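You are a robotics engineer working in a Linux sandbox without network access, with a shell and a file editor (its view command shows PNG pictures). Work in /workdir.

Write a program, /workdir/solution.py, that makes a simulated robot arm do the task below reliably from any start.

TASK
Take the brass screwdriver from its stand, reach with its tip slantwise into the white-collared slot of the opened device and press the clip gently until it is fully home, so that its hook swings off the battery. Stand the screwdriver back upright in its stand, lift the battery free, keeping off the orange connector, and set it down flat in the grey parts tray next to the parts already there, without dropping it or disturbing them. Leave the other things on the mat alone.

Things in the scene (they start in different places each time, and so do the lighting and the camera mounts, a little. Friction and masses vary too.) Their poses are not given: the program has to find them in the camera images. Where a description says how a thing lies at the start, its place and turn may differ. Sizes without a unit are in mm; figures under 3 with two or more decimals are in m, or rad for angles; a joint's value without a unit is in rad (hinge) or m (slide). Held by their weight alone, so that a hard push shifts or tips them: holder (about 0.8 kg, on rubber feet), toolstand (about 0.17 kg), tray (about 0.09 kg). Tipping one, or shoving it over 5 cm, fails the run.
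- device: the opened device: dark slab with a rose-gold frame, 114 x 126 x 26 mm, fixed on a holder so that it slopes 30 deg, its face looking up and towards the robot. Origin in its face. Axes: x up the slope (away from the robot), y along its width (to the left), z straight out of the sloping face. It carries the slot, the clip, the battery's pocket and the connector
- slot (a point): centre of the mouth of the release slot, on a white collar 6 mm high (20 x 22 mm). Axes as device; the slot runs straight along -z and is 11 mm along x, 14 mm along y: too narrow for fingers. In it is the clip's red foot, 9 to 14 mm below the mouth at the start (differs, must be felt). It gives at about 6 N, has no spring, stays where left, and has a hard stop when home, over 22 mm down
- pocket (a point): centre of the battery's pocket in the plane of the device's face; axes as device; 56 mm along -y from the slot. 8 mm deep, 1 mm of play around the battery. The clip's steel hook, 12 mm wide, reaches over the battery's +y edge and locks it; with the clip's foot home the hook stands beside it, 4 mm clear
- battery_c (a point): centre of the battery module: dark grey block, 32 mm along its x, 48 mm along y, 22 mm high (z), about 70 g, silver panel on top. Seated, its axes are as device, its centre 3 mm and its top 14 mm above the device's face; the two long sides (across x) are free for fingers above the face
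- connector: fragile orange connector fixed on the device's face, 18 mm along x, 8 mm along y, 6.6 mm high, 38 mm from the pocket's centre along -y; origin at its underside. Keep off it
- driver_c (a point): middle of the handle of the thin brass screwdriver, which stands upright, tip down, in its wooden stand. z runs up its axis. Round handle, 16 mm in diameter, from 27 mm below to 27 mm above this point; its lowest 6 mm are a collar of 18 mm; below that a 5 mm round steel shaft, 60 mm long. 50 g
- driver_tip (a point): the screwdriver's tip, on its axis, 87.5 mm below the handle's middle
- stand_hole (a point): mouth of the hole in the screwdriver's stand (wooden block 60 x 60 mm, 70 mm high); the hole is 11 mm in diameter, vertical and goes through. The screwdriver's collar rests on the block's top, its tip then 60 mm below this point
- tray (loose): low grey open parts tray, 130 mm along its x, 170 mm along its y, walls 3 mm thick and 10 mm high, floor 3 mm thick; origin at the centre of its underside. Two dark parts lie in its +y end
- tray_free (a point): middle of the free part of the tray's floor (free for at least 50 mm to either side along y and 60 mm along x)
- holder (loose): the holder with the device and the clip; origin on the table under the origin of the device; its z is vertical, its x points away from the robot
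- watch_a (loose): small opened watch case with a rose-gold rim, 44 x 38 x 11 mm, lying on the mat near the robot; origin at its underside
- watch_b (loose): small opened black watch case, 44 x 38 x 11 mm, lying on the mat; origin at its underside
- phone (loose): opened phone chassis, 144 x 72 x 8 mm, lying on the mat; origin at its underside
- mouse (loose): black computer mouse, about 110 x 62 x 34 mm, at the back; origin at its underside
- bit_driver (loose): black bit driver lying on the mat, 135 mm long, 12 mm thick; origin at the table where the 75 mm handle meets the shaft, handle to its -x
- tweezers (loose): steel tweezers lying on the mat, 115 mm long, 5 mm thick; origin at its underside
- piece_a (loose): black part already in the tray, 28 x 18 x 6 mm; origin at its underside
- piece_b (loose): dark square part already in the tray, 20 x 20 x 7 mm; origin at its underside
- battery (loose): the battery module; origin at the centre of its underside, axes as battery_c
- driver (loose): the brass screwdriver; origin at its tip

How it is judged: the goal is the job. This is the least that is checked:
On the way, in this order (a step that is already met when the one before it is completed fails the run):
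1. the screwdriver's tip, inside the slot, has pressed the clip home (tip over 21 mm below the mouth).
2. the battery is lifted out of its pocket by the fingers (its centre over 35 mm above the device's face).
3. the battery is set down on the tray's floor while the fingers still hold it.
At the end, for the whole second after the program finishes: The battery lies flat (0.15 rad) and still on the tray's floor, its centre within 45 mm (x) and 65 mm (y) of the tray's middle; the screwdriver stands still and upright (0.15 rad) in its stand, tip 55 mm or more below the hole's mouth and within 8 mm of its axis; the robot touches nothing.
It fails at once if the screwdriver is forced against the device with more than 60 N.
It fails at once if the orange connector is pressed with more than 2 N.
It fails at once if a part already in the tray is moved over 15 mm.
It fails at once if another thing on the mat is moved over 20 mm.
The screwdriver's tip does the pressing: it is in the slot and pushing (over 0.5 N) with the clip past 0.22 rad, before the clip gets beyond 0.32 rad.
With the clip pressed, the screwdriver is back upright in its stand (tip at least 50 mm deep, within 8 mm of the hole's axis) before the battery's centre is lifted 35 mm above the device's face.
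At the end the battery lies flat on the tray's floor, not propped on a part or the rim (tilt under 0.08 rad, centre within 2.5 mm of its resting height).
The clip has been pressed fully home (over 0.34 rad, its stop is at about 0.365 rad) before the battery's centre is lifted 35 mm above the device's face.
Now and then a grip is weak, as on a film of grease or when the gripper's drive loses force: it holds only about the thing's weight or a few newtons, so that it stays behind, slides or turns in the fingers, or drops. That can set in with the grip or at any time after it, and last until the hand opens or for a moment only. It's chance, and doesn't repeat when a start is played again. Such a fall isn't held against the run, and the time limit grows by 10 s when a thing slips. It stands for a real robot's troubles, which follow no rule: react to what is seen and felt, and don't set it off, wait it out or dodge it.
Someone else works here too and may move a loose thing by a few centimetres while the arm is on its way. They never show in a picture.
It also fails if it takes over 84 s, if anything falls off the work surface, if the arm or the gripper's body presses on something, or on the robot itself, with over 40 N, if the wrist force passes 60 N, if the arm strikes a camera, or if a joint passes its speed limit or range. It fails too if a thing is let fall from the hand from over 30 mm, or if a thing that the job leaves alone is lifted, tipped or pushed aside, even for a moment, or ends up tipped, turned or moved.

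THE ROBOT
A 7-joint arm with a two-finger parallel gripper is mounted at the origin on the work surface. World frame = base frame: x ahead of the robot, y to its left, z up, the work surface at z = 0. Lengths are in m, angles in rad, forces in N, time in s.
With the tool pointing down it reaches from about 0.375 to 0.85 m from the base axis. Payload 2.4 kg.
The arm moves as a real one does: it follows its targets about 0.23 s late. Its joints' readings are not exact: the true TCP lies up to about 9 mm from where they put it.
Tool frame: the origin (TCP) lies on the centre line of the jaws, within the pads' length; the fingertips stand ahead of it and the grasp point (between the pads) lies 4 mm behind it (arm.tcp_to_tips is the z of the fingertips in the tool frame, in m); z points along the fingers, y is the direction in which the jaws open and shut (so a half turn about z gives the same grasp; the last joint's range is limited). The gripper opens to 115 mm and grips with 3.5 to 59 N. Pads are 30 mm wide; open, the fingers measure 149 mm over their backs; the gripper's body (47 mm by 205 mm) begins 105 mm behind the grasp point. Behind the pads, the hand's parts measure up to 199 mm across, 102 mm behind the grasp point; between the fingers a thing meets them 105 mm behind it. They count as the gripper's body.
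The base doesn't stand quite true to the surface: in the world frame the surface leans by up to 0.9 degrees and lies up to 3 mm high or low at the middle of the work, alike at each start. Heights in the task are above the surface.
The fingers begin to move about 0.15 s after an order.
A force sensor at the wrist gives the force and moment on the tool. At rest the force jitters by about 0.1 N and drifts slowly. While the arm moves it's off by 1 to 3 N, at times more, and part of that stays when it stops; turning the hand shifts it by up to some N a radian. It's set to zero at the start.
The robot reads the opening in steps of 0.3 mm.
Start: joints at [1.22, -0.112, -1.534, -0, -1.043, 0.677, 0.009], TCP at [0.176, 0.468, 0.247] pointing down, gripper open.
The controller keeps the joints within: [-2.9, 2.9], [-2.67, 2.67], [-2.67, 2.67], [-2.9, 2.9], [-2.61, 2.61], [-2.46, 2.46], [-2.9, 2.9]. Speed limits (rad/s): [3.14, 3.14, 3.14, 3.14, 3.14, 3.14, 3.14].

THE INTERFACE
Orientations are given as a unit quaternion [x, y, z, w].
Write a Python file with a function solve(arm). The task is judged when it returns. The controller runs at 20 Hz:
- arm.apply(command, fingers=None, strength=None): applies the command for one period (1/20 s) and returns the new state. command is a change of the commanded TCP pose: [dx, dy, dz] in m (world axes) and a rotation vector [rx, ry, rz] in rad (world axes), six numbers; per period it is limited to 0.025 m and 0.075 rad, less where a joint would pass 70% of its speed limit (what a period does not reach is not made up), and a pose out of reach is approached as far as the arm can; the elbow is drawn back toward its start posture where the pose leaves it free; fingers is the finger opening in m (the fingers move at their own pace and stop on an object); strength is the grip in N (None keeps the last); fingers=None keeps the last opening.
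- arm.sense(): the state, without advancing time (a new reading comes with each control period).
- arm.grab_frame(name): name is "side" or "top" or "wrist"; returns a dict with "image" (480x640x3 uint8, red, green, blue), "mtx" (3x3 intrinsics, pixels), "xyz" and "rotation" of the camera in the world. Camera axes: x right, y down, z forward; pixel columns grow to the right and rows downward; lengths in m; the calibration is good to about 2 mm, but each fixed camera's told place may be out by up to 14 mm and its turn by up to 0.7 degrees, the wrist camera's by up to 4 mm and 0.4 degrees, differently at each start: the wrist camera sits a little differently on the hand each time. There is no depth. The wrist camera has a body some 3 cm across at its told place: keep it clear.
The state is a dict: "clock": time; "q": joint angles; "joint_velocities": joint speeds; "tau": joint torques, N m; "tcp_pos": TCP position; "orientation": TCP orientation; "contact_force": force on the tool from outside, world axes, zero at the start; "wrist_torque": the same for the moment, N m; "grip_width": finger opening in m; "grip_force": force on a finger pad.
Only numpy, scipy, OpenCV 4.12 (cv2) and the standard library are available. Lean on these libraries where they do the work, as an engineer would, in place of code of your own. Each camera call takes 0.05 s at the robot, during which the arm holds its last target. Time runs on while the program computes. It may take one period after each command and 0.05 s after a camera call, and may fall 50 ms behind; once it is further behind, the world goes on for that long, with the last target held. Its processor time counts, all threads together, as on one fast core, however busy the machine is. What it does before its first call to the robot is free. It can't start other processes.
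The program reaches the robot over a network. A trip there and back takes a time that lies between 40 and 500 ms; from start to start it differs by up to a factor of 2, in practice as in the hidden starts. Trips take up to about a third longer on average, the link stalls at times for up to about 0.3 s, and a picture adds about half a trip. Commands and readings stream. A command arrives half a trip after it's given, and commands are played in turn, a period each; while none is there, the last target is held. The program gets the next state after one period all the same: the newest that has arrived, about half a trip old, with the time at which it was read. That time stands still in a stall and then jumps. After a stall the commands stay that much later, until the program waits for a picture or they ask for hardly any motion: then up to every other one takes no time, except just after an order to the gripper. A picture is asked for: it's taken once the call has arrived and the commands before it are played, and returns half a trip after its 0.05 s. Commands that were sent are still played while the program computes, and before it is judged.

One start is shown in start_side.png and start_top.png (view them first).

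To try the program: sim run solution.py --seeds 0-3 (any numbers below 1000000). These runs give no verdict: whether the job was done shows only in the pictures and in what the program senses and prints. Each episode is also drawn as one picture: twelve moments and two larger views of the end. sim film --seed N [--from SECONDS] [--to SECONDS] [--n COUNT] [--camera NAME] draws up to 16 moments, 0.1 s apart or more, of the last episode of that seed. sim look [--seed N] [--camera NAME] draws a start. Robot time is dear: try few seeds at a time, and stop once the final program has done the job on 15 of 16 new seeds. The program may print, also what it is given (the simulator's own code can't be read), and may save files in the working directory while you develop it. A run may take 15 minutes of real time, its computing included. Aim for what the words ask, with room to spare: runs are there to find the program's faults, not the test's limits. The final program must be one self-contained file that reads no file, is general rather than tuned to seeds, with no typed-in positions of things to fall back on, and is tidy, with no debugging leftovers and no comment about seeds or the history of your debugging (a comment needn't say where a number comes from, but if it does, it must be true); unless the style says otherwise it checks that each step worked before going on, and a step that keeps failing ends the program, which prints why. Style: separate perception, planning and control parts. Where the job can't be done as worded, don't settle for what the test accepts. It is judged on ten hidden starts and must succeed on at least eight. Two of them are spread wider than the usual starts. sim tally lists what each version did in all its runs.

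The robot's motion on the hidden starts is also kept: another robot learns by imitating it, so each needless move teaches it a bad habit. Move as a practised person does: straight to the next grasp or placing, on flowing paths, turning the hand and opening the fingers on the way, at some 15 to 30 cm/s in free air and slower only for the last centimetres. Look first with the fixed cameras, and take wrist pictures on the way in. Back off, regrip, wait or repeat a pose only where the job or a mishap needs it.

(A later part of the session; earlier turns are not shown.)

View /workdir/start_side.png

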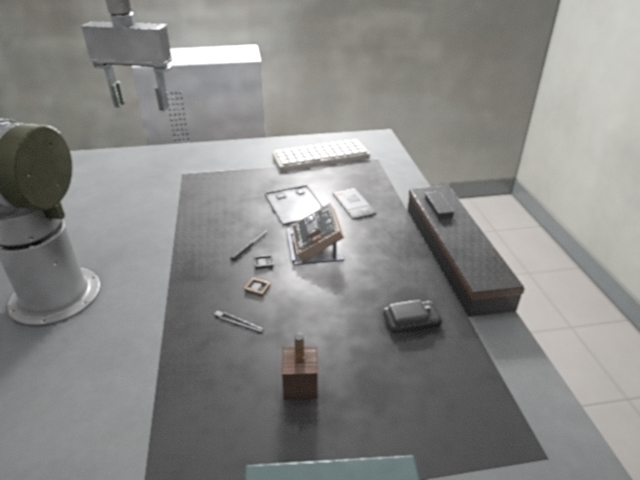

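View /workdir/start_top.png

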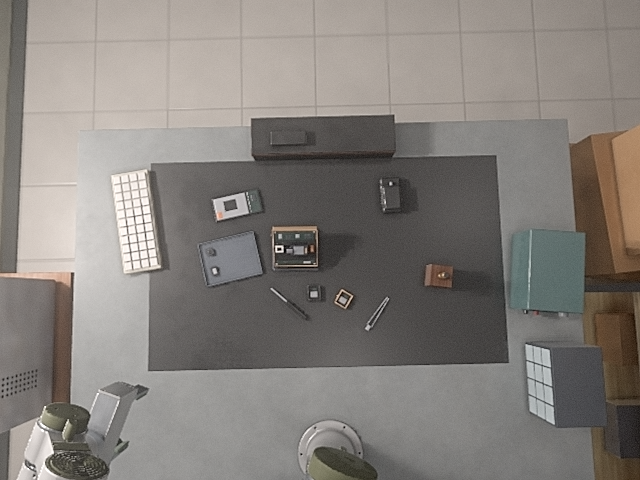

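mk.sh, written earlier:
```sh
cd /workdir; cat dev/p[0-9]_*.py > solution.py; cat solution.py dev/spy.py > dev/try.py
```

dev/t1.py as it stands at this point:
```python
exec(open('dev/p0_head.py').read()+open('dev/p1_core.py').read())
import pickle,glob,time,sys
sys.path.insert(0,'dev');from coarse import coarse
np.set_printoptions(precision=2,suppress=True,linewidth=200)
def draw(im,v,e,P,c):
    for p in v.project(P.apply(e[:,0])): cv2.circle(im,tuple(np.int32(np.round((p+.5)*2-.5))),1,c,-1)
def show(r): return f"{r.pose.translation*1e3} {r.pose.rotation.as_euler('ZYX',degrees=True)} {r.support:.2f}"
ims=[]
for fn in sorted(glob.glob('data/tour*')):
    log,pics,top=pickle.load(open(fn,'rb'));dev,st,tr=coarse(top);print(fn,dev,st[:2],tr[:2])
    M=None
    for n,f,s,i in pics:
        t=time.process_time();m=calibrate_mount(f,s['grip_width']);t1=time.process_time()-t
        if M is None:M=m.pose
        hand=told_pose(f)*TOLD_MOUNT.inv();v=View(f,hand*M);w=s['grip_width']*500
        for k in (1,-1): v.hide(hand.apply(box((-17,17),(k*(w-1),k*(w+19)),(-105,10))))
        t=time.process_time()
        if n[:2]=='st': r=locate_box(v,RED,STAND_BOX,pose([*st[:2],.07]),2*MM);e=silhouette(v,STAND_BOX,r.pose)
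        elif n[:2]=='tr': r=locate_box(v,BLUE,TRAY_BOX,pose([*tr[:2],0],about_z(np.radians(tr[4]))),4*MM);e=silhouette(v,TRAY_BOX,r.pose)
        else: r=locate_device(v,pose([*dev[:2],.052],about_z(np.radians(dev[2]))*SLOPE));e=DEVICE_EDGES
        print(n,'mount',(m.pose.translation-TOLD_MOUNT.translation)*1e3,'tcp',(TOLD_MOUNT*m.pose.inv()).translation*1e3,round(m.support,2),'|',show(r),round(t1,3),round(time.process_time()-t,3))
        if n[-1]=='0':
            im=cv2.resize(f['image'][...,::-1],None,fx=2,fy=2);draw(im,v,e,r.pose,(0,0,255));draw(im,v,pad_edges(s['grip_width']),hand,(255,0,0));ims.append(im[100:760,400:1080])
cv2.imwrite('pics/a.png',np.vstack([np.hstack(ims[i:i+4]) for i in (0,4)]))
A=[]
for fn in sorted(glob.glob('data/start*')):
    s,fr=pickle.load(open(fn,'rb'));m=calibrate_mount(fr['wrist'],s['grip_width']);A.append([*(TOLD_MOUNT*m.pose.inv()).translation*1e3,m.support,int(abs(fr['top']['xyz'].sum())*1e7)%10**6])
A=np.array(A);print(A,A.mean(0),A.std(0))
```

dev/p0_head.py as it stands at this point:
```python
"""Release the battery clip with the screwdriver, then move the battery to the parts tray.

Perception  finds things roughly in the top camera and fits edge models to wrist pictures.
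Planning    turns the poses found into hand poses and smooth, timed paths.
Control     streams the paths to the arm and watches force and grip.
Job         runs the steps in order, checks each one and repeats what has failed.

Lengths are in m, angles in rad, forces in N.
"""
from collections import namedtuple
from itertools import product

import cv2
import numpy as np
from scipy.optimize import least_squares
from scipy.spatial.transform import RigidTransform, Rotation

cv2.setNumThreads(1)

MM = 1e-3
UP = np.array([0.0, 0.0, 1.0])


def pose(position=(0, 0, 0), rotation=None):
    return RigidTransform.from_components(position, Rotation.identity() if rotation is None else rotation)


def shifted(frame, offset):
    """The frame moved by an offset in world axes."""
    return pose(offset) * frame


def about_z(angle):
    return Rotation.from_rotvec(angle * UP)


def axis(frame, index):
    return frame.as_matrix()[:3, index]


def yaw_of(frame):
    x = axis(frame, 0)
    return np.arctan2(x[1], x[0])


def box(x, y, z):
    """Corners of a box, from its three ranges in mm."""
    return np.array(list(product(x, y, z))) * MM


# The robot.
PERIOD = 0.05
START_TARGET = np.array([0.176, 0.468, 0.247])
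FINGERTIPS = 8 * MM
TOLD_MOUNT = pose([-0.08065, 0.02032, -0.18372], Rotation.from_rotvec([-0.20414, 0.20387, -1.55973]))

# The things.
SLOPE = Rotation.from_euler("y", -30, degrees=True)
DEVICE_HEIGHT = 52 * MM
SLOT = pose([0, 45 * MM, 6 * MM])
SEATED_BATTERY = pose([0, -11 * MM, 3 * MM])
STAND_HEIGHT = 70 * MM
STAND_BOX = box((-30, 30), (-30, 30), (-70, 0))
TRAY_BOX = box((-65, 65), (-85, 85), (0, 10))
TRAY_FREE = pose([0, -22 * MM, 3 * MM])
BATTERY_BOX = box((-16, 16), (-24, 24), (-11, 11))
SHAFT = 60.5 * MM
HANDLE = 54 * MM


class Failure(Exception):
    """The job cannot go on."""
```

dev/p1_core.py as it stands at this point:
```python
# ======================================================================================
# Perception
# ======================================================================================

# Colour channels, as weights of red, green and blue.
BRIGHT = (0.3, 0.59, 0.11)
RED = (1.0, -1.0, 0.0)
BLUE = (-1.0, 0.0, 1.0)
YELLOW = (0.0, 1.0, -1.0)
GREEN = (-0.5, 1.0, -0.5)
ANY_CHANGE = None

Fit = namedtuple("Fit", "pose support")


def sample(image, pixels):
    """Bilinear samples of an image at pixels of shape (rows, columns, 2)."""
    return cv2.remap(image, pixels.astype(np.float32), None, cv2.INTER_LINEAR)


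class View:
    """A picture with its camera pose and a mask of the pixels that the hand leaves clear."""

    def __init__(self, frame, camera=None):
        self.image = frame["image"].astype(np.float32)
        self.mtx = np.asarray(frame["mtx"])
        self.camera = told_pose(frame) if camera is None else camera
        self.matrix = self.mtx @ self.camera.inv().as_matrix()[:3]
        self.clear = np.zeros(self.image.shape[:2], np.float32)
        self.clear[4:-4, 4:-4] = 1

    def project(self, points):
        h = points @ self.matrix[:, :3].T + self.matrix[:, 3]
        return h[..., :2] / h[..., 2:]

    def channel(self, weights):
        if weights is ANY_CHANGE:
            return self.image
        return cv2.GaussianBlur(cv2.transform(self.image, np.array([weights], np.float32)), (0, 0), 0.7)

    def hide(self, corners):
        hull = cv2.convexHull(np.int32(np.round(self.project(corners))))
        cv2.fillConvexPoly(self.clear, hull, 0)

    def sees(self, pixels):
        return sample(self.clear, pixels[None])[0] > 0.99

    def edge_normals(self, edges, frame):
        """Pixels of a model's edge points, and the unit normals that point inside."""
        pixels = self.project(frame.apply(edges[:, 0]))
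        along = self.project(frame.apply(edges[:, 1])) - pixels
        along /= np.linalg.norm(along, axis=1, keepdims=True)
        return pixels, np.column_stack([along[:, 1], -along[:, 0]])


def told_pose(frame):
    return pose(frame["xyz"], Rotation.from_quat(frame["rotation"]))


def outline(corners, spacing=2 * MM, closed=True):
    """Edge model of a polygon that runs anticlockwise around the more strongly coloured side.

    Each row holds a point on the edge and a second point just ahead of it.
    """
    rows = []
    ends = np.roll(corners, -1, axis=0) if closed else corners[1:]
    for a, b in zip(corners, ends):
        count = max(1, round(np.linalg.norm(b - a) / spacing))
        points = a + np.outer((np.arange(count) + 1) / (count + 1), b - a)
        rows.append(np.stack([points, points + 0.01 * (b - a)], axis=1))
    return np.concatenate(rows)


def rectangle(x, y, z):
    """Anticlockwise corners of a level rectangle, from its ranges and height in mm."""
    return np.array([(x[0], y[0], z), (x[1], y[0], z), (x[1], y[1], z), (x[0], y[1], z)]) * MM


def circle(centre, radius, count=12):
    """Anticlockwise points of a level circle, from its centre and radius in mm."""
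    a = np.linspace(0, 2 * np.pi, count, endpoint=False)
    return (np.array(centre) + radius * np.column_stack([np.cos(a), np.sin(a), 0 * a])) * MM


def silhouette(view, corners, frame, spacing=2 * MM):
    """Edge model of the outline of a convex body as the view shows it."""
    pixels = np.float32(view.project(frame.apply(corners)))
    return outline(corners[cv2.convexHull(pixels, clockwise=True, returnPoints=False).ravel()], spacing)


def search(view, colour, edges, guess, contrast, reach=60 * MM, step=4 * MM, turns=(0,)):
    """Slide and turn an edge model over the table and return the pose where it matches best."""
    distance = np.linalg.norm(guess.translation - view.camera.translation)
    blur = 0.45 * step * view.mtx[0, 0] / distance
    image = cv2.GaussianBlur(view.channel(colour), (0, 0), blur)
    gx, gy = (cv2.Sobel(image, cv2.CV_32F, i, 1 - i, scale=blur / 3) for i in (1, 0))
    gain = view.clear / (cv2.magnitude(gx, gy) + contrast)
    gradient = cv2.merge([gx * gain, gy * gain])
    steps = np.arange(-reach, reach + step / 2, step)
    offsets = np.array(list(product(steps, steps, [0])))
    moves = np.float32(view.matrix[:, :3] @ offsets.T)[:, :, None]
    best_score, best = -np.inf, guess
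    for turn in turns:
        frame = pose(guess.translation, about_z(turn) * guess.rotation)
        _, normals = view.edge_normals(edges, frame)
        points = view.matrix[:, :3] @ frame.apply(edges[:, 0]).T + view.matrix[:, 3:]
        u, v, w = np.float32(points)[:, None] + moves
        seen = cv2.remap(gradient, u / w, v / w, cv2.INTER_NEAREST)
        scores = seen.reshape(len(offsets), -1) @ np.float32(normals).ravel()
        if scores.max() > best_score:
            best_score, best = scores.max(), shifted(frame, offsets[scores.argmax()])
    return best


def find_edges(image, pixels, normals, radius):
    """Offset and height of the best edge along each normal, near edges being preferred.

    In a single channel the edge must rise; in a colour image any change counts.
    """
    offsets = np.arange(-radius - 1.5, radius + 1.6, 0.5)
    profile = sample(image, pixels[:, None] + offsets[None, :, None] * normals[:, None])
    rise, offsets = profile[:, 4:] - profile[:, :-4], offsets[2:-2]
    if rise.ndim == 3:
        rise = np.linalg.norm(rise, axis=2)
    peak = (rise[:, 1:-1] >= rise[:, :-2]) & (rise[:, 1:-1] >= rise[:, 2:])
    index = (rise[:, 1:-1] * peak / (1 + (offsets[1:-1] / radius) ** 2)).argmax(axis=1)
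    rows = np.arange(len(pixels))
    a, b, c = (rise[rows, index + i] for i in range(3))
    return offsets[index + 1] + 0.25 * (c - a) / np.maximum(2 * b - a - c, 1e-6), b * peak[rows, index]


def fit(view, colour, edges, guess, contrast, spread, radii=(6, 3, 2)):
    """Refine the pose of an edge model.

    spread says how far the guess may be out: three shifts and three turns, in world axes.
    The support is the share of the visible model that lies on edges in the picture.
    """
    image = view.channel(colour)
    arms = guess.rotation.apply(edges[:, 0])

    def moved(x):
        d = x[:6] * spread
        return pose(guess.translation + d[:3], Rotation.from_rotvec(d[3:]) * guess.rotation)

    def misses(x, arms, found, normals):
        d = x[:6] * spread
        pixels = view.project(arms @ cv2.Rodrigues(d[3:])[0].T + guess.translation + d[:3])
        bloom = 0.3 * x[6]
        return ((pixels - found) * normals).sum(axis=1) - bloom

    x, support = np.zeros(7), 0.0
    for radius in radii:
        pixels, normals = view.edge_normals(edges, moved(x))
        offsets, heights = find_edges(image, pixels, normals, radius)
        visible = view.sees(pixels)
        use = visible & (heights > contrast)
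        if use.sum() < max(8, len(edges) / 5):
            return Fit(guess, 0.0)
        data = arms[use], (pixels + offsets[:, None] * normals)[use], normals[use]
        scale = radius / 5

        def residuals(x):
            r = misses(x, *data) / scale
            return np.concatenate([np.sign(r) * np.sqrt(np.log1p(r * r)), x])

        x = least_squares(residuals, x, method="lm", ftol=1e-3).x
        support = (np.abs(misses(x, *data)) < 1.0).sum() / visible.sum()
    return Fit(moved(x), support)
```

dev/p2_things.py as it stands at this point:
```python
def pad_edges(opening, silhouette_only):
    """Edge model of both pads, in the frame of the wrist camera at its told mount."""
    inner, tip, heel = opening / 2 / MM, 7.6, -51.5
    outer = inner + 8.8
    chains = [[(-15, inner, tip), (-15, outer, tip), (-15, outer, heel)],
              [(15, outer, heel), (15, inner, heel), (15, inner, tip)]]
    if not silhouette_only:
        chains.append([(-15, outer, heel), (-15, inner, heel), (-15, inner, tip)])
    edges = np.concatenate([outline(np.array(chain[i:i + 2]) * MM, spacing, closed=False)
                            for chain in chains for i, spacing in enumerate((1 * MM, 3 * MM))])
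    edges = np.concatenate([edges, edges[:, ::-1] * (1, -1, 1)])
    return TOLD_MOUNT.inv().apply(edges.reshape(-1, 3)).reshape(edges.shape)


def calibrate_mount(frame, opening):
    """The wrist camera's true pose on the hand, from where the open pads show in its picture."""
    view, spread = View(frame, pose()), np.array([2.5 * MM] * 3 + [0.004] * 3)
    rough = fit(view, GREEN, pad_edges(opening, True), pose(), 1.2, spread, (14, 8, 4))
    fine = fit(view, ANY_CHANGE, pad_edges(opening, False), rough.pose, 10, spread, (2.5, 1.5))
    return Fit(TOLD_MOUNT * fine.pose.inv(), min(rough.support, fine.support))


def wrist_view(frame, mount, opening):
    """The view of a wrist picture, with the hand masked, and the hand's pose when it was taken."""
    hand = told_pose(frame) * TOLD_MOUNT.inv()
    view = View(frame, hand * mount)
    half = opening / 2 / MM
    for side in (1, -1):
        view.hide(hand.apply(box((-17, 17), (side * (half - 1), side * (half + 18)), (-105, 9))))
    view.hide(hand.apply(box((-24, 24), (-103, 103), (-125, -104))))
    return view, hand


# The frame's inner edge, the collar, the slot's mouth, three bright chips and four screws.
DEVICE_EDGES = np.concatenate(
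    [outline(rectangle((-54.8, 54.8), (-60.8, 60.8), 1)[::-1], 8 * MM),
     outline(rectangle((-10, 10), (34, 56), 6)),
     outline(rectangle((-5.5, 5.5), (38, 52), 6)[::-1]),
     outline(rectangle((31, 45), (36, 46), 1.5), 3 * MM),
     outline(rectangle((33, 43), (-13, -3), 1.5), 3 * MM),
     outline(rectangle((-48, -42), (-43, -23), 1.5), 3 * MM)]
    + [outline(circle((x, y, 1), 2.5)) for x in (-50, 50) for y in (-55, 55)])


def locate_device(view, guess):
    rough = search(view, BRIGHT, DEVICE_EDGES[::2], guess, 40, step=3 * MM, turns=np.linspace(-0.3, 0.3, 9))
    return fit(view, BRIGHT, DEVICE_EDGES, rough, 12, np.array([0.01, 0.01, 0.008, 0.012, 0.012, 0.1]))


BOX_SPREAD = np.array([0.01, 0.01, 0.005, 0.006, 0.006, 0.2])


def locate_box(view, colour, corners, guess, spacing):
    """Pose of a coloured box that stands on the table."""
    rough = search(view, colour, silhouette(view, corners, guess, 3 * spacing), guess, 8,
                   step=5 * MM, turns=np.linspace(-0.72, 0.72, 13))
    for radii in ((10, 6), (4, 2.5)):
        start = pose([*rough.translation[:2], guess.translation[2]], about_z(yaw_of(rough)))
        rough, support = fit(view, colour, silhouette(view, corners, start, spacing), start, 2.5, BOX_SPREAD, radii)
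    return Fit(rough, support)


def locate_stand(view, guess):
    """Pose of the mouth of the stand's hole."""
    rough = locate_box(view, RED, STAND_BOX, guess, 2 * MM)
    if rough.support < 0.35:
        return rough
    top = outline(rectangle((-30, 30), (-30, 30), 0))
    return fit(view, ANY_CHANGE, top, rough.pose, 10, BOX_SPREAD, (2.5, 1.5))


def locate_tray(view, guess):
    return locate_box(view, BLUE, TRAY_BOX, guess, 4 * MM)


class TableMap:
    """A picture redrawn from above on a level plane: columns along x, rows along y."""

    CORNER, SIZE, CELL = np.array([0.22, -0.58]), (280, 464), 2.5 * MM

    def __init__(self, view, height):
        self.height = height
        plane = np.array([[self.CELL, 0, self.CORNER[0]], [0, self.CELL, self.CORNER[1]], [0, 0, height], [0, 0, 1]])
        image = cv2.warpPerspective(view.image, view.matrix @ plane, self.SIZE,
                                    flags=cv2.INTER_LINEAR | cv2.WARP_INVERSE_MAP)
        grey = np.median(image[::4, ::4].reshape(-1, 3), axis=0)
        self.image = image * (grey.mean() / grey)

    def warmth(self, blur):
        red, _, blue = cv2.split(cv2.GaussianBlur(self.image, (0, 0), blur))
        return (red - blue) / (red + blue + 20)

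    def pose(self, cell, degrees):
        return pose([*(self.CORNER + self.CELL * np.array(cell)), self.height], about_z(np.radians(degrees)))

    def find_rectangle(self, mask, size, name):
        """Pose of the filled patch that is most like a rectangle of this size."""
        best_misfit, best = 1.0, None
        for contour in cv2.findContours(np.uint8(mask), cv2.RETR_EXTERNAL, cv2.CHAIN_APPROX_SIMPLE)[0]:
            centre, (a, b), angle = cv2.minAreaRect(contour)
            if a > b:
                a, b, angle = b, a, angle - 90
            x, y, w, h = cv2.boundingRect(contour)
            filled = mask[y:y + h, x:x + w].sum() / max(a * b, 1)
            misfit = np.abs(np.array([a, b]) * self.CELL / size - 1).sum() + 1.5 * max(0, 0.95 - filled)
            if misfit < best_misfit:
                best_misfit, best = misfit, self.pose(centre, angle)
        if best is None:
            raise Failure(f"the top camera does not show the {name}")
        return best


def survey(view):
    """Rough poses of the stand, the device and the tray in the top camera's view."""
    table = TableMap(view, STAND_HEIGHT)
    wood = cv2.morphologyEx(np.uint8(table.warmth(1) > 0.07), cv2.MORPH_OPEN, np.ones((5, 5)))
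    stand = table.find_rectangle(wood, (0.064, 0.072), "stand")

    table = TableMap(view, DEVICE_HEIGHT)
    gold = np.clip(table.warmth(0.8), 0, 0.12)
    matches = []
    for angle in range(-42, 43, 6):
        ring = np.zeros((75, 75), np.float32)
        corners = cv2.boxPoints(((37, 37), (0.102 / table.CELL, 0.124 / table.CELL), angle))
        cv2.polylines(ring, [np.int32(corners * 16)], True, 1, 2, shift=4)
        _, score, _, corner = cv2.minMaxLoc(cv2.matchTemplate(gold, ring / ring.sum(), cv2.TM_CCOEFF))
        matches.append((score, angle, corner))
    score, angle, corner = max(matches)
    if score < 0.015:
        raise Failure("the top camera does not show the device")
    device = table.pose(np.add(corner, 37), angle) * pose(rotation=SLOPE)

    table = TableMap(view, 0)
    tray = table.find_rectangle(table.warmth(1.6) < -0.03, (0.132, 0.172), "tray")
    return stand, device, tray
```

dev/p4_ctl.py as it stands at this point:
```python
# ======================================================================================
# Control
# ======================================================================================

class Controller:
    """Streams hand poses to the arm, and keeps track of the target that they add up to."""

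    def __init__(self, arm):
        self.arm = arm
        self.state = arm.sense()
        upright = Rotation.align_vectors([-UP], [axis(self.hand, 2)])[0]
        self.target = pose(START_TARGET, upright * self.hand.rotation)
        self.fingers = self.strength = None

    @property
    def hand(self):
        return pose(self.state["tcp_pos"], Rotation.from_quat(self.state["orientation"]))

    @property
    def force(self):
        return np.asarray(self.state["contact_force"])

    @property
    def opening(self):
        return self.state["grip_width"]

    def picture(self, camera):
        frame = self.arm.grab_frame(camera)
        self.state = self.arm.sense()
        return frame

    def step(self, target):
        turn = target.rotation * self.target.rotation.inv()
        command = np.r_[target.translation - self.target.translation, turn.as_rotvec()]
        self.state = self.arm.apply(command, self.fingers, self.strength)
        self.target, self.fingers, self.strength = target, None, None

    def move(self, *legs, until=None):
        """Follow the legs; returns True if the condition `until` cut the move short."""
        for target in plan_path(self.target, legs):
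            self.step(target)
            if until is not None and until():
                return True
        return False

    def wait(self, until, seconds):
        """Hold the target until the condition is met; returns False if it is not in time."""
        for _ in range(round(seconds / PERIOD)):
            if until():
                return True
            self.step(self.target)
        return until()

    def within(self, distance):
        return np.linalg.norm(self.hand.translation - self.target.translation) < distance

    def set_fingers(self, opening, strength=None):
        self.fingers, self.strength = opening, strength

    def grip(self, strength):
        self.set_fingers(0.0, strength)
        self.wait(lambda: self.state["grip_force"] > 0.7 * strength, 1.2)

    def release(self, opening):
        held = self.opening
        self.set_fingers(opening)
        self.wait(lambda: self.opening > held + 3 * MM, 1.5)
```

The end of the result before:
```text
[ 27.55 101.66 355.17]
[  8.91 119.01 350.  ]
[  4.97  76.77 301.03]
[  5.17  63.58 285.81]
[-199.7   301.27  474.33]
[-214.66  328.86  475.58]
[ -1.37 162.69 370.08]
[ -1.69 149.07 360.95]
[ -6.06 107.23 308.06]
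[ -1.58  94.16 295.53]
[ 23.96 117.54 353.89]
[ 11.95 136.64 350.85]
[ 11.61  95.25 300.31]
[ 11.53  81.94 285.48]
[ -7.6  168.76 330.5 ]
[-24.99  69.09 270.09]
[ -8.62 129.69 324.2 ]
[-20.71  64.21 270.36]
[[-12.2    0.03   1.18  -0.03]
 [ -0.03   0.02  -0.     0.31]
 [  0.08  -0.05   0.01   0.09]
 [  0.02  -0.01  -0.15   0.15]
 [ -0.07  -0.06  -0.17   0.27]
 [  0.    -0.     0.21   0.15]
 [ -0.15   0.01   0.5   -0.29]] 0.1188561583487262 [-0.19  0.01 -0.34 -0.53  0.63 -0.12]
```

```bash
cd /workdir; cat > dev/cal_job.py <<'E'
def solve(arm):
    c=Controller(arm)
    stand,device,tray=survey(View(c.picture('top')))
    c.set_fingers(0.08);mount=None
    for h,a in ((.16,0),(.10,0),(.045,0),(.10,0),(.10,-1.5),(.10,-3.0)):
        c.move(Leg(hand_over(device*pose(rotation=about_z(a)),h)));c.wait(lambda:False,.7)
        f=c.picture('wrist');m=calibrate_mount(f,c.opening)
        if mount is None: mount=m.pose
        v,hand=wrist_view(f,mount,c.opening);r=locate_device(v,device)
        if h==.16: device=r.pose
        print(h,a,'dev',(device.inv().apply(r.pose.translation)*1e3).round(1),round(r.support,2),'tcp',((TOLD_MOUNT*m.pose.inv()).translation*1e3).round(1),((TOLD_MOUNT*m.pose.inv()).apply([0,0,.1])*1e3).round(1),round(m.support,2),c.state['q'].round(2))
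E
cat dev/p[0-4]_*.py dev/cal_job.py dev/spy.py | sed 's#data/run_#data/cal_#' > dev/cal.py; sim run dev/cal.py --seeds 0-3 | grep -v drawn
```

```text
seed 0: ran (15.13 s, 0.33 s of it while the program computed)
  peaks (forces smoothed over 0.04 s; joint_speed as a share of its limit): {'wrist_N': 1.32, 'joint_speed': 0.4}
  printed:
    0.16 0 dev [ 0. -0.  0.] 0.99 tcp [ 3.3 -2.   0.1] [  3.2  -1.2 100.1] 0.72 [ 0.39 -0.23 -1.88 -0.37 -0.86  0.24 -0.76]
    0.1 0 dev [-0.   0.9 -0.1] 0.99 tcp [ 3.2 -2.1  0.2] [  3.3  -1.5 100.2] 0.69 [ 0.35 -0.15 -1.92 -0.37 -0.79  0.19 -0.78]
    0.045 0 dev [ 0.1  1.8 -0.1] 0.97 tcp [ 3.3 -2.1  0.4] [  3.6  -1.7 100.4] 0.72 [ 0.31 -0.03 -1.92 -0.39 -0.72  0.15 -0.77]
    0.1 0 dev [-0.   1.  -0.1] 1.0 tcp [ 3.3 -2.1  0.3] [  3.5  -1.6 100.3] 0.76 [ 0.35 -0.15 -1.93 -0.37 -0.79  0.2  -0.78]
    0.1 -1.5 dev [ 1.2 -0.5 -0.2] 1.0 tcp [ 3.2 -2.   0.1] [  3.4  -1.7 100.1] 0.67 [ 0.35 -0.16 -1.94 -0.37 -0.77  0.22  0.72]
    0.1 -3.0 dev [-0.1 -1.9 -0.2] 0.99 tcp [ 2.4 -2.  -1.2] [ 1.7 -1.8 98.8] 0.71 [ 0.35 -0.16 -1.94 -0.37 -0.76  0.22  2.22]
    key 643536
seed 1: ran (14.62 s, 0.26 s of it while the program computed)
  peaks (forces smoothed over 0.04 s; joint_speed as a share of its limit): {'wrist_N': 1.44, 'joint_speed': 0.4}
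  printed:
    0.16 0 dev [0. 0. 0.] 1.0 tcp [2.2 1.5 0.1] [  2.    1.5 100.1] 0.65 [ 0.17 -0.36 -1.97  0.02 -0.85  0.16 -1.61]
    0.1 0 dev [0.7 1.8 0.2] 0.99 tcp [2.5 1.6 0.3] [  2.5   1.8 100.3] 0.66 [ 0.07 -0.2  -1.95  0.12 -0.77  0.14 -1.82]
    0.045 0 dev [1.5 2.2 0.2] 0.99 tcp [2.5 1.5 0. ] [  2.2   1.9 100. ] 0.78 [ 0.08 -0.07 -1.93  0.13 -0.69  0.1  -1.83]
    0.1 0 dev [0.6 1.8 0.1] 1.0 tcp [2.4 1.6 0.2] [  2.3   1.7 100.2] 0.71 [ 0.07 -0.2  -1.95  0.12 -0.76  0.14 -1.82]
    0.1 -1.5 dev [1.7 1.7 0. ] 0.9 tcp [2.8 1.6 0.9] [  2.9   1.6 100.9] 0.67 [ 0.07 -0.2  -1.95  0.12 -0.77  0.14 -0.32]
    0.1 -3.0 dev [1.7 0.6 0.2] 0.99 tcp [ 1.8  1.7 -0.7] [ 1.6  1.6 99.3] 0.54 [ 0.07 -0.2  -1.95  0.12 -0.77  0.13  1.18]
    key 656809
seed 2: ran (14.97 s, 0.33 s of it while the program computed)
  peaks (forces smoothed over 0.04 s; joint_speed as a share of its limit): {'wrist_N': 1.33, 'joint_speed': 0.4}
  printed:
    0.16 0 dev [ 0.  0. -0.] 1.0 tcp [ 3.9 -1.8  1.6] [  3.8  -2.  101.6] 0.79 [ 0.11 -0.82 -2.24 -0.17 -1.12  0.1  -1.24]
    0.1 0 dev [0.6 0.4 0. ] 0.98 tcp [ 3.9 -1.8  1.3] [  3.5  -2.  101.3] 0.78 [ 0.11 -0.75 -2.32 -0.2  -1.04  0.06 -1.16]
    0.045 0 dev [ 0.9  1.1 -0.1] 0.97 tcp [ 4.  -1.8  1.7] [  3.8  -2.3 101.7] 0.79 [ 0.08 -0.6  -2.34 -0.21 -0.92  0.01 -1.17]
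    0.1 0 dev [ 0.6  0.4 -0.1] 0.98 tcp [ 3.9 -1.8  1.2] [  3.5  -2.  101.2] 0.75 [ 0.11 -0.75 -2.32 -0.2  -1.04  0.06 -1.16]
    0.1 -1.5 dev [ 1.9 -0.8 -0.3] 0.91 tcp [ 3.3 -1.6  0.5] [  2.5  -2.  100.5] 0.67 [ 0.11 -0.77 -2.33 -0.2  -1.01  0.1   0.33]
    0.1 -3.0 dev [ 1.  -2.3 -0.2] 0.99 tcp [ 3.1 -1.7  0.1] [  3.   -2.  100.1] 0.66 [ 0.11 -0.77 -2.34 -0.2  -0.99  0.11  1.83]
    key 114529
seed 3: ran (14.8 s, 0.17 s of it while the program computed)
  peaks (forces smoothed over 0.04 s; joint_speed as a share of its limit): {'wrist_N': 1.36, 'joint_speed': 0.46}
  printed:
    0.16 0 dev [0. 0. 0.] 1.0 tcp [ 0.8 -1.1 -0.3] [ 0.8 -0.6 99.7] 0.74 [-0.42 -0.9  -2.27  0.21 -1.16  0.13 -2.  ]
    0.1 0 dev [0.6 0.3 0.4] 0.99 tcp [ 0.7 -1.1 -0.7] [ 0.6 -0.7 99.3] 0.77 [-0.37 -0.79 -2.33  0.22 -1.07  0.08 -2.04]
    0.045 0 dev [1.3 0.3 0.3] 0.96 tcp [ 0.8 -1.1 -0.5] [ 0.8 -0.8 99.5] 0.76 [-0.33 -0.65 -2.35  0.22 -0.96  0.02 -2.03]
    0.1 0 dev [0.7 0.2 0.3] 1.0 tcp [ 0.8 -1.  -0.5] [ 0.8 -0.5 99.5] 0.72 [-0.37 -0.79 -2.32  0.22 -1.08  0.07 -2.04]
    0.1 -1.5 dev [ 1.9 -1.   0.3] 0.93 tcp [ 0.6 -1.  -0.8] [-0.1 -0.6 99.2] 0.68 [-0.38 -0.77 -2.31  0.23 -1.11  0.03 -0.54]
    0.1 -3.0 dev [ 0.9 -2.2  0.3] 1.0 tcp [ 0.  -1.1 -2.1] [ 0.4 -0.6 97.9] 0.68 [-0.38 -0.76 -2.3   0.23 -1.12  0.02  0.96]
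    key 62986
4 run
```

```bash
cd /workdir; python3 - <<'E'
import re
s=open('dev/p0_head.py').read()
s=s.replace("SEATED_BATTERY = pose([0, -11 * MM, 3 * MM])","SEATED_BATTERY = pose([-0.7 * MM, -11 * MM, 3 * MM])")
s=s.replace("SHAFT = 60.5 * MM\nHANDLE = 54 * MM\n","SHAFT_LENGTH = 60.5 * MM\nDRIVER_LENGTH = 114.5 * MM\n")
open('dev/p0_head.py','w').write(s)

s=open('dev/p1_core.py').read()
a=s.index("def search(");b=s.index("def find_edges")
s=s[:a]+'''def search(view, colour, edges, guess, contrast, reach, step, turns, axes=np.eye(3)):
    """Slide an edge model along two axes, turn it about the third, and return the best pose."""
    distance = np.linalg.norm(guess.translation - view.camera.translation)
    blur = 0.45 * step * view.mtx[0, 0] / distance
    image = cv2.GaussianBlur(view.channel(colour), (0, 0), blur)
    gx, gy = (cv2.Sobel(image, cv2.CV_32F, i, 1 - i, scale=blur / 3) for i in (1, 0))
    gain = view.clear / (cv2.magnitude(gx, gy) + contrast)
    gradient = cv2.merge([gx * gain, gy * gain])
    steps = np.arange(-reach, reach + step / 2, step)
    offsets = np.array(list(product(steps, steps))) @ axes[:2]
    moves = np.float32(view.matrix[:, :3] @ offsets.T)[:, :, None]
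    best_score, best = -np.inf, guess
    for turn in turns:
        frame = pose(guess.translation, Rotation.from_rotvec(turn * axes[2]) * guess.rotation)
        _, normals = view.edge_normals(edges, frame)
        points = view.matrix[:, :3] @ frame.apply(edges[:, 0]).T + view.matrix[:, 3:]
        u, v, w = np.float32(points)[:, None] + moves
        seen = cv2.remap(gradient, u / w, v / w, cv2.INTER_NEAREST)
        scores = seen.reshape(len(offsets), -1) @ np.float32(normals).ravel()
        if scores.max() > best_score:
            best_score, best = scores.max(), shifted(frame, offsets[scores.argmax()])
    return best


'''+s[b:]
s=s.replace("YELLOW = (0.0, 1.0, -1.0)","BRASS = (1.0, 0.0, -1.0)")
s=s.replace('''    def hide(self''','''    def colour_at(self, weights, points):
        """A colour channel's values where these points, of shape (rows, columns, 3), show."""
        return sample(self.image, self.project(points)) @ np.array(weights)

    def hide(self''')
open('dev/p1_core.py','w').write(s)

s=open('dev/p2_things.py').read()
s=s.replace("inner, tip, heel = opening / 2 / MM, 7.6, -51.5","near, far, inner, tip, heel = -13.8, 16.2, opening / 2 / MM, 7.6, -51.5")
s=re.sub(r"\(-15, (inner|outer)",r"(near, \1",s);s=re.sub(r"\(15, (inner|outer)",r"(far, \1",s)
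s=s.replace("(-60.8, 60.8), 1)","(-60.8, 60.8), 2)")
s=s.replace("def locate_device(view, guess):","def locate_device(view, guess, reach):").replace("guess, 40, step=3 * MM, turns=np.linspace(-0.3, 0.3, 9))","guess, 40, reach, 3 * MM, np.linspace(-0.3, 0.3, 9))")
s=s.replace("corners, guess, spacing):","corners, guess, reach, spacing):").replace("step=5 * MM, turns=np","reach, 5 * MM, np")
s=s.replace("def locate_stand(view, guess):","def locate_stand(view, guess, reach):").replace("STAND_BOX, guess, 2","STAND_BOX, guess, reach, 2")
s=s.replace("def locate_tray(view, guess):","def locate_tray(view, guess, reach):").replace("TRAY_BOX, guess, 4","TRAY_BOX, guess, reach, 4")
s=s.replace('''class TableMap:''','''def driver_stands_in(view, hole):
    """Whether the screwdriver's grey cap shows above the hole, with brass below it."""
    heights = np.linspace(20 * MM, 38 * MM, 10)
    red, green, blue = view.colour_at(np.eye(3), hole.apply(np.outer(heights, UP))[None])[0].mean(axis=0)
    return green - blue > max(6, 0.8 * (red - green))


def held_driver_reach(view, hand):
    """How far ahead of the TCP the tip of a screwdriver in the pads' grooves lies, or None."""
    camera = hand.inv().apply(view.camera.translation) * (1, 1, 0)
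    near_side = 8 * MM * camera / np.linalg.norm(camera)
    along = np.arange(-75, 30, 0.25) * MM
    lines = [hand.apply(about_z(turn).apply(near_side) + np.outer(along, UP)) for turn in (-0.2, 0, 0.2)]
    brass = view.colour_at(BRASS, np.array(lines)).mean(axis=0)
    start = np.flatnonzero(minimum_filter1d(brass, 33, origin=-16) > 11)
    if len(start) == 0:
        return None
    rise = start[0] + np.argmax(brass[start[0]:] > np.median(brass[start[0]:][:40]) / 2)
    return along[rise] - 1.5 * MM + DRIVER_LENGTH


def hook_edge(view, device):
    """The device's y at which the hook's bright top begins."""
    ys = np.arange(5, 26, 0.25)
    lines = [device.apply(np.column_stack([x + 0 * ys, ys, 18 + 0 * ys]) * MM) for x in (-3, 0, 3)]
    profile = np.median(view.colour_at(BRIGHT, np.array(lines)), axis=0)
    return ys[gaussian_filter1d(profile, 5, order=1).argmax()] * MM


BATTERY_MARKS = np.concatenate([outline(rectangle((-12, 12), (-14, 14), 11)),
                                outline(rectangle((-8, 8), (-22, -18), 11))])


def locate_held_battery(view, hand, guess):
    """Pose of a battery between the pads, where it may have slid and turned."""
    axes = hand.rotation.as_matrix().T[[2, 0, 1]]
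    rough = search(view, BRIGHT, BATTERY_MARKS, guess, 25, 14 * MM, 2 * MM, np.linspace(-0.8, 0.8, 17), axes)
    edges = np.concatenate([BATTERY_MARKS, silhouette(view, BATTERY_BOX, rough)])
    return fit(view, ANY_CHANGE, edges, rough, 12, np.array([3 * MM] * 3 + [0.06] * 3), (5, 3, 2))


class TableMap:''')
open('dev/p2_things.py','w').write(s)
s=open('dev/p0_head.py').read()
s=s.replace("from scipy.optimize","from scipy.ndimage import gaussian_filter1d, minimum_filter1d\nfrom scipy.optimize")
open('dev/p0_head.py','w').write(s)

s=open('dev/p4_ctl.py').read()
s=s[:s.index("    def within")]+'''    def lag(self):
        """Where the target lies from the hand, in the hand's axes."""
        return self.hand.inv().apply(self.target.translation)

    def line_up(self):
        """Before a tight spot, let the arm make up any sideways lag that it still has."""
        self.wait(lambda: np.linalg.norm(self.lag()[:2]) < 1.5 * MM, 0.8)

    def reach(self, *legs, until):
        """Follow the legs until the hand is at their end; returns True if `until` stopped it."""
        stopped = self.move(*legs, until=until)
        if not stopped:
            self.wait(lambda: until() or np.linalg.norm(self.lag()) < 3 * MM, 1.0)
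            stopped = until()
        if stopped:
            self.ease_off()
        return stopped

    def ease_off(self):
        """Draw the target, which runs ahead of the hand, back to where the hand was stopped."""
        back = self.hand.translation - self.target.translation
        count = int(np.linalg.norm(back) / (15 * MM)) + 1
        for _ in range(count):
            self.step(shifted(self.target, back / count))

    def pushed(self, direction, limit):
        """A condition: the force along a direction has grown by more than the limit from now."""
        zero = self.steady_force()
        return lambda: (self.force - zero) @ direction > limit

    def steady_force(self):
        return np.median(self.forces, axis=0)

    def set_fingers(self, opening, strength=None):
        self.fingers, self.strength = opening, strength

    def grip(self, strength):
        self.set_fingers(0.0, strength)
        widths = deque(maxlen=3)
        start = self.opening

        def closed():
            if not widths or self.state["clock"] > widths[-1][0]:
                widths.append((self.state["clock"], self.opening))
            stalled = self.opening < start - 2 * MM and widths[0][1] - self.opening < 0.4 * MM
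            return stalled or self.state["grip_force"] > 0.7 * strength

        self.wait(closed, 1.5)

    def release(self, opening):
        held = self.opening
        self.set_fingers(opening)
        self.wait(lambda: self.opening > held + 1.5 * MM, 1.5)


class StopFeeler:
    """A condition: the push on the clip has risen above the steady force at which it gives."""

    def __init__(self, control, slot, reach):
        self.control, self.slot, self.reach = control, slot, reach
        self.zero = control.steady_force()
        self.readings = {}

    @property
    def depth(self):
        return -self.slot.inv().apply(self.control.hand.apply(self.reach * UP))[2]

    def __call__(self):
        push = (self.control.force - self.zero) @ axis(self.slot, 2)
        if push > 3.5:
            self.readings[self.control.state["clock"]] = self.depth, push
        if push < 8:
            return False
        depths, pushes = np.array(list(self.readings.values())).T
        has_given = np.ptp(depths) > 7 * MM and self.depth > 20 * MM
        return push > 13 or self.depth < 5 * MM or (has_given and push > np.median(pushes) + 2.5)


'''
s=s.replace("        self.fingers = self.strength = None\n","        self.fingers = self.strength = None\n        self.forces = deque([self.force], maxlen=8)\n")
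s=s.replace("= target, None, None\n","= target, None, None\n        self.forces.append(self.force)\n")
open('dev/p4_ctl.py','w').write(s)
s=open('dev/p0_head.py').read()
s=s.replace("import namedtuple","import deque, namedtuple")
open('dev/p0_head.py','w').write(s)
E
cat > dev/p5_job.py <<'E'
# ======================================================================================
# The job
# ======================================================================================

ATTEMPTS = 4
GOOD_SUPPORT = 0.5
WIDE_OPEN = 80 * MM
DRIVER_GRIP, BATTERY_GRIP = 45, 35
DRIVER_GRASP = 17 * MM  # TCP above the stand: the fingertips are just above the collar
BATTERY_GRASP = 8.5 * MM  # TCP above the battery's centre: the fingertips clear the device's face
HOOK_CLEAR = 17.5 * MM


class Job:
    """The steps of the job. Each one returns the step that is to follow it."""

    def __init__(self, arm):
        self.control = Controller(arm)
        self.stand, self.device, self.tray = survey(View(self.control.picture("top")))
        self.yaw = yaw_of(self.device)
        self.mount = None
        self.clip_home = False
        self.reach = DRIVER_GRASP + SHAFT_LENGTH
        self.trouble = ""

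    def run(self):
        step, tries = self.take_driver, Counter()
        while step is not None:
            tries[step] += 1
            if tries[step] > ATTEMPTS:
                raise Failure(f"{step.__name__} was tried {ATTEMPTS} times: {self.trouble}")
            step = step()

    def mishap(self, trouble, next_step):
        self.trouble = trouble
        print(f"{self.control.state['clock']:.1f} s: {trouble}")
        return next_step

    def empty_handed(self):
        return self.control.opening < 6 * MM

    def look(self, locate, guess, name):
        """Find a thing in a wrist picture; returns its pose, the view and the hand's pose."""
        for reach in (60 * MM, 110 * MM, 110 * MM):
            frame = self.control.picture("wrist")
            if self.mount is None:
                mount, support = calibrate_mount(frame, self.control.opening)
                if support < 0.4:
                    continue
                self.mount = mount
            view, hand = wrist_view(frame, self.mount, self.control.opening)
            found, support = locate(view, guess, reach)
            if support > GOOD_SUPPORT:
                return found, view, hand
        raise Failure(f"the wrist camera does not show the {'pads' if self.mount is None else name}")

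    def take_driver(self):
        control, first = self.control, self.mount is None
        control.set_fingers(WIDE_OPEN)
        control.move(Leg(hand_over(level(self.stand, self.yaw), 92 * MM)))
        stand, view, _ = self.look(locate_stand, self.stand, "stand")
        if first:
            error = np.clip(stand.translation - self.stand.translation, -25 * MM, 25 * MM) * (1, 1, 0.5)
            self.device, self.tray = shifted(self.device, error), shifted(self.tray, error)
        self.stand = stand
        if not driver_stands_in(view, stand):
            raise Failure("the screwdriver is not in its stand")

        hole = level(stand, self.yaw)
        control.set_fingers(32 * MM)
        if control.reach(Leg(hand_over(hole, 72 * MM), FAST, 10 * MM), Leg(hand_over(hole, DRIVER_GRASP), NEAR),
                         until=control.pushed(UP, 6)):
            return self.mishap("the fingers met something over the stand", self.take_driver)
        control.grip(DRIVER_GRIP)
        if not 12 * MM < control.opening < 19 * MM:
            control.release(WIDE_OPEN)
            return self.mishap("the handle is not in the pads' grooves", self.take_driver)
        self.reach = DRIVER_GRASP + SHAFT_LENGTH
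        return self.press_clip

    def press_clip(self):
        control, slot = self.control, self.device * SLOT
        if control.move(Leg(hand_over(level(self.stand, self.yaw), 150 * MM), FAST, 35 * MM),
                        Leg(hand_over(slot, self.reach + 80 * MM), FAST, 50 * MM),
                        Leg(hand_over(slot, self.reach + 45 * MM)), until=self.empty_handed):
            return self.mishap("the screwdriver has slipped out", self.take_driver)
        for _ in range(2):
            self.device, view, hand = self.look(locate_device, self.device, "device")
            reach = held_driver_reach(view, hand)
            if reach is None:
                return self.mishap("the screwdriver is not in the hand", self.take_driver)
            self.reach, slot = reach, self.device * SLOT
            control.move(Leg(hand_over(slot, reach + 22 * MM), NEAR, 10 * MM),
                         Leg(hand_over(slot, reach + 12 * MM), NEAR), Leg(hand_over(slot, reach + 3 * MM), SLOW))
            control.line_up()
            feeler = StopFeeler(control, slot, reach)
            stopped = control.reach(Leg(hand_over(slot, reach - 11 * MM), SLOW),
                                    Leg(hand_over(slot, reach - 36 * MM), FEEL), until=feeler)
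            self.clip_home = stopped and feeler.depth > 20 * MM
            if self.clip_home or not stopped:
                break
            self.mishap("the tip was stopped short of the clip's home", None)
            control.move(Leg(hand_over(slot, reach + 35 * MM), NEAR))
        if not self.clip_home:
            return self.mishap("the clip's stop was not felt, so a fresh grip is needed", self.stow_driver)
        return self.stow_driver

    def stow_driver(self):
        control, slot, hole = self.control, self.device * SLOT, level(self.stand, self.yaw)
        if control.move(Leg(hand_over(slot, self.reach), NEAR),
                        Leg(hand_over(slot, self.reach + 75 * MM), FAST, 40 * MM),
                        Leg(hand_over(hole, self.reach + 70 * MM), FAST, 50 * MM),
                        Leg(hand_over(hole, self.reach + 42 * MM)), until=self.empty_handed):
            return self.mishap("the screwdriver has slipped out", self.take_driver)
        for _ in range(ATTEMPTS):
            self.stand, view, hand = self.look(locate_stand, self.stand, "stand")
            reach = held_driver_reach(view, hand)
            if reach is None:
                return self.mishap("the screwdriver is not in the hand", self.take_driver)
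            hole = level(self.stand, self.yaw)
            seated = max(reach - SHAFT_LENGTH, FINGERTIPS + 3 * MM)
            control.move(Leg(hand_over(hole, reach + 22 * MM), NEAR, 10 * MM),
                         Leg(hand_over(hole, reach + 12 * MM), NEAR), Leg(hand_over(hole, reach + 4 * MM), SLOW))
            control.line_up()
            control.reach(Leg(hand_over(hole, reach - 10 * MM), SLOW), Leg(hand_over(hole, seated + 9 * MM), NEAR),
                          Leg(hand_over(hole, seated + 1 * MM), SLOW), until=control.pushed(UP, 4))
            if hole.inv().apply(control.hand.translation)[2] < seated + 10 * MM:
                break
            self.mishap("the tip has missed the stand's hole", None)
            control.move(Leg(hand_over(hole, reach + 35 * MM), NEAR))
        else:
            raise Failure("the screwdriver does not go into its stand")
        control.release(60 * MM)
        return self.take_battery if self.clip_home else self.take_driver

    def take_battery(self):
        control, battery = self.control, self.device * SEATED_BATTERY
        control.set_fingers(60 * MM)
        legs = [Leg(hand_over(battery, 55 * MM))]
        if np.linalg.norm(control.target.translation - self.stand.translation) < 80 * MM:
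            legs[:0] = [Leg(hand_over(level(self.stand, self.yaw), 110 * MM), FAST, 35 * MM),
                        Leg(hand_over(battery, 110 * MM), FAST, 60 * MM)]
        control.move(*legs)
        self.device, view, _ = self.look(locate_device, self.device, "device")
        if hook_edge(view, self.device) < HOOK_CLEAR:
            raise Failure("hook")
        battery = self.device * SEATED_BATTERY
        control.set_fingers(46 * MM)
        if control.reach(Leg(hand_over(battery, 32 * MM), NEAR, 10 * MM), Leg(hand_over(battery, BATTERY_GRASP), 0.06),
                         until=control.pushed(axis(battery, 2), 5)):
            return self.mishap("the fingers met something beside the battery", self.take_battery)
        control.grip(BATTERY_GRIP)
        if abs(control.opening - 32 * MM) > 3 * MM:
            control.release(60 * MM)
            return self.mishap("the fingers have missed the battery", self.take_battery)
        return self.place_battery

    def place_battery(self):
        control, battery = self.control, self.device * SEATED_BATTERY
        spot = level(self.tray * TRAY_FREE, self.yaw)
        if control.move(Leg(hand_over(battery, 20 * MM), 0.06), Leg(hand_over(battery, 85 * MM), FAST, 35 * MM),
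                        Leg(hand_over(spot, 115 * MM), FAST, 70 * MM), Leg(hand_over(spot, 60 * MM)),
                        until=self.empty_handed):
            return self.mishap("the battery has slipped out", self.debug_end)
        self.tray, view, hand = self.look(locate_tray, self.tray, "tray")
        held, support = locate_held_battery(view, hand, hand * hand_over(pose(), BATTERY_GRASP).inv())
        spot = level(self.tray * TRAY_FREE, self.yaw)
        rest = 11 * MM + BATTERY_GRASP
        if not control.reach(Leg(hand_over(spot, rest + 22 * MM), NEAR, 10 * MM), Leg(hand_over(spot, rest + 5 * MM), NEAR),
                             Leg(hand_over(spot, rest - 15 * MM), FEEL), until=control.pushed(UP, 3.5)):
            return self.mishap("no floor", self.debug_end)
        control.release(52 * MM)
        control.move(Leg(hand_over(spot, 80 * MM)))
        control.picture("wrist")

    def debug_end(self):
        self.control.set_fingers(WIDE_OPEN)
        self.control.wait(lambda: False, 1)
        for n in ("wrist", "top", "side"):
            self.control.picture(n)


def solve(arm):
    try:
        Job(arm).run()
    except Failure as failure:
        print(f"Stopped: {failure}")
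    else:
        print("Done: the screwdriver is in its stand and the battery lies in the tray.")
E
sed -i 's/import deque, namedtuple/import Counter, deque, namedtuple/' dev/p0_head.py
cat >> dev/spy.py <<'E'

def _wrap(name,fmt):
    f=globals()[name]
    def g(*a,**k):
        r=f(*a,**k);_notes.append(fmt(r,*a));return r
    globals()[name]=g
_notes=[]
_P=lambda p:' '.join(f'{x:.1f}' for x in [*p.translation*1e3,np.degrees(yaw_of(p))])
for _n in ('stand','device','tray'): _wrap('locate_'+_n,lambda r,*a,n=_n:f'{n}[{_P(r.pose)} s{r.support:.2f}]')
_wrap('calibrate_mount',lambda r,*a:f'mount s{r.support:.2f}')
_wrap('held_driver_reach',lambda r,*a:f'L={r and round(r*1e3,1)}')
_wrap('hook_edge',lambda r,*a:f'hook={r*1e3:.1f}')
_wrap('locate_held_battery',lambda r,v,h,g:f'held{((g.inv()*r.pose).translation*1e3).round(1)}{(g.inv()*r.pose).rotation.as_rotvec(degrees=True).round(1)} s{r.support:.2f}')
_reach=Controller.reach
def _r(self,*legs,until,**k):
    r=_reach(self,*legs,until=until,**k)
    if isinstance(until,StopFeeler) and until.readings:
        d,p=np.array(list(until.readings.values())).T;_notes.append(f'PRESS {r} {d[0]*1e3:.1f}..{d[-1]*1e3:.1f} F{np.median(p):.1f}/{p[-1]:.1f}')
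    elif r:_notes.append(f'touch {-legs[-1].pose.inv().apply(self.hand.translation)[2]*1e3:.1f} early')
    return r
Controller.reach=_r
_solve2=solve
def solve(arm):
    try:_solve2(arm)
    finally:print(' | '.join(_notes))
E
sh dev/mk.sh; sim run dev/try.py --seeds 0-7 | grep -v drawn | sed 's/peaks (.*): //'
```

```text
seed 0: ran (29.46 s)
  {'wrist_N': 19.7, 'joint_speed': 0.28}
  printed:
    Done: the screwdriver is in its stand and the battery lies in the tray.
    key 643536
    mount s0.64 | stand[487.0 -406.0 62.2 -22.7 s0.73] | device[673.6 54.1 48.1 -16.5 s0.90] | L=79.0 | PRESS True 16.2..29.8 F6.2/9.5 | stand[482.5 -402.0 64.4 -22.7 s0.89] | L=81.0 | device[675.1 54.7 46.9 -17.1 s0.97] | hook=19.8 | tray[490.2 338.9 -6.0 -13.2 s0.91] | held[ 0.4  0.  -0.9][-1.1 -1.3  0.4] s0.80 | touch 16.9 early
seed 1: ran (3.29 s)
  {'wrist_N': 1.06, 'joint_speed': 0.31}
  printed:
    Stopped: the screwdriver is not in its stand
    key 656809
    mount s0.76 | stand[423.7 276.3 63.3 1.3 s0.92]
seed 2: ran (26.82 s)
  {'wrist_N': 29.25, 'joint_speed': 0.36}
  printed:
    Done: the screwdriver is in its stand and the battery lies in the tray.
    key 114529
    mount s0.72 | stand[446.7 -347.0 62.5 -16.0 s0.63] | device[523.5 -54.9 47.6 -13.9 s0.96] | L=78.8 | PRESS True 13.9..29.8 F6.0/11.0 | stand[442.6 -343.2 63.0 -16.0 s0.89] | L=79.0 | device[524.0 -53.4 46.4 -13.9 s0.97] | hook=19.5 | tray[421.9 167.6 -5.1 5.3 s0.93] | held[0.  0.3 0.8][-2.   0.1  0.2] s0.82 | touch 14.9 early
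seed 3: ran (38.72 s)
  {'wrist_N': 21.35, 'joint_speed': 0.41}
  printed:
    9.0 s: the tip was stopped short of the clip's home
    10.9 s: the tip was stopped short of the clip's home
    11.3 s: the clip's stop was not felt, so a fresh grip is needed
    Done: the screwdriver is in its stand and the battery lies in the tray.
    key 62986
    mount s0.65 | stand[585.6 -259.7 63.9 0.9 s0.94] | device[505.6 -76.8 46.9 2.7 s0.92] | L=38.0 | PRESS True -14.8..-12.6 F9.2/13.1 | device[508.6 -77.9 47.4 1.8 s0.82] | L=78.0 | PRESS True 0.3..0.3 F9.9/9.9 | stand[581.4 -258.3 61.4 0.9 s0.94] | L=80.0 | stand[582.2 -258.2 62.6 0.8 s0.94] | device[504.1 -78.0 47.0 2.9 s0.97] | L=77.0 | PRESS True 26.9..28.5 F9.6/14.6 | stand[578.2 -256.4 62.9 1.0 s0.98] | L=77.2 | device[506.6 -76.5 47.1 2.2 s0.97] | hook=20.0 | tray[483.1 333.0 -4.8 18.2 s0.93] | held[-0.  -0.8 -1.1][-1.3  0.9 -0. ] s0.80 | touch 16.0 early
seed 4: ran (24.65 s, 0.05 s of it while the program computed)
  {'wrist_N': 15.33, 'joint_speed': 0.3}
  printed:
    Done: the screwdriver is in its stand and the battery lies in the tray.
    key 539370
    mount s0.67 | stand[520.1 347.1 64.5 -1.0 s0.98] | device[636.3 65.9 48.6 -14.3 s0.95] | L=80.5 | PRESS True 15.9..30.3 F6.4/11.1 | stand[516.9 345.0 62.2 -1.3 s0.98] | L=80.2 | device[637.4 66.8 47.5 -14.7 s0.96] | hook=19.8 | tray[460.7 -361.9 -6.8 -5.3 s0.90] | held[ 0.  -0.4 -1.6][-1.4  0.3  0.1] s0.77 | touch 16.3 early
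seed 5: ran (28.69 s, 0.12 s of it while the program computed)
  {'wrist_N': 25.22, 'joint_speed': 0.32}
  printed:
    Done: the screwdriver is in its stand and the battery lies in the tray.
    key 787427
    mount s0.66 | stand[517.4 -320.5 60.5 -11.9 s0.87] | device[626.0 77.4 48.1 -7.3 s0.99] | L=78.0 | PRESS True 15.2..31.1 F5.8/8.9 | stand[513.4 -315.8 65.0 -12.0 s0.88] | L=77.5 | device[626.0 78.5 47.4 -7.3 s0.98] | hook=19.8 | tray[405.6 347.4 -3.6 13.7 s0.89] | held[ 0.3 -0.4 -1.5][-0.7  0.3  0.1] s0.76 | touch 15.6 early
seed 6: ran (26.79 s, 0.17 s of it while the program computed)
  {'wrist_N': 16.12, 'joint_speed': 0.29}
  printed:
    Done: the screwdriver is in its stand and the battery lies in the tray.
    key 862526
    mount s0.78 | stand[580.7 -222.5 63.1 15.8 s0.88] | device[647.7 47.8 47.8 -4.2 s0.97] | L=78.0 | PRESS True 13.9..27.9 F6.3/9.9 | stand[577.0 -221.7 61.5 16.1 s0.97] | L=78.0 | device[650.5 48.6 46.4 -5.4 s0.97] | hook=19.5 | tray[523.6 255.9 -5.2 11.4 s0.94] | held[-0.  -0.1 -0.7][-1.1  0.8  0. ] s0.88 | touch 15.7 early
seed 7: ran (25.22 s, 0.1 s of it while the program computed)
  {'wrist_N': 26.34, 'joint_speed': 0.26}
  printed:
    Done: the screwdriver is in its stand and the battery lies in the tray.
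    key 328111
    mount s0.63 | stand[592.7 311.2 63.2 -10.2 s0.80] | device[628.7 -46.9 47.2 -9.3 s0.89] | L=81.0 | PRESS True 18.0..31.5 F5.6/8.8 | stand[590.0 309.9 61.8 -10.4 s0.94] | L=83.2 | device[630.6 -45.4 46.0 -10.3 s1.00] | hook=19.8 | tray[414.0 -171.8 -4.7 2.1 s0.94] | held[ 0.2 -0.5 -1.3][-1.3  0.4  0.1] s0.76 | touch 15.3 early
8 run
```

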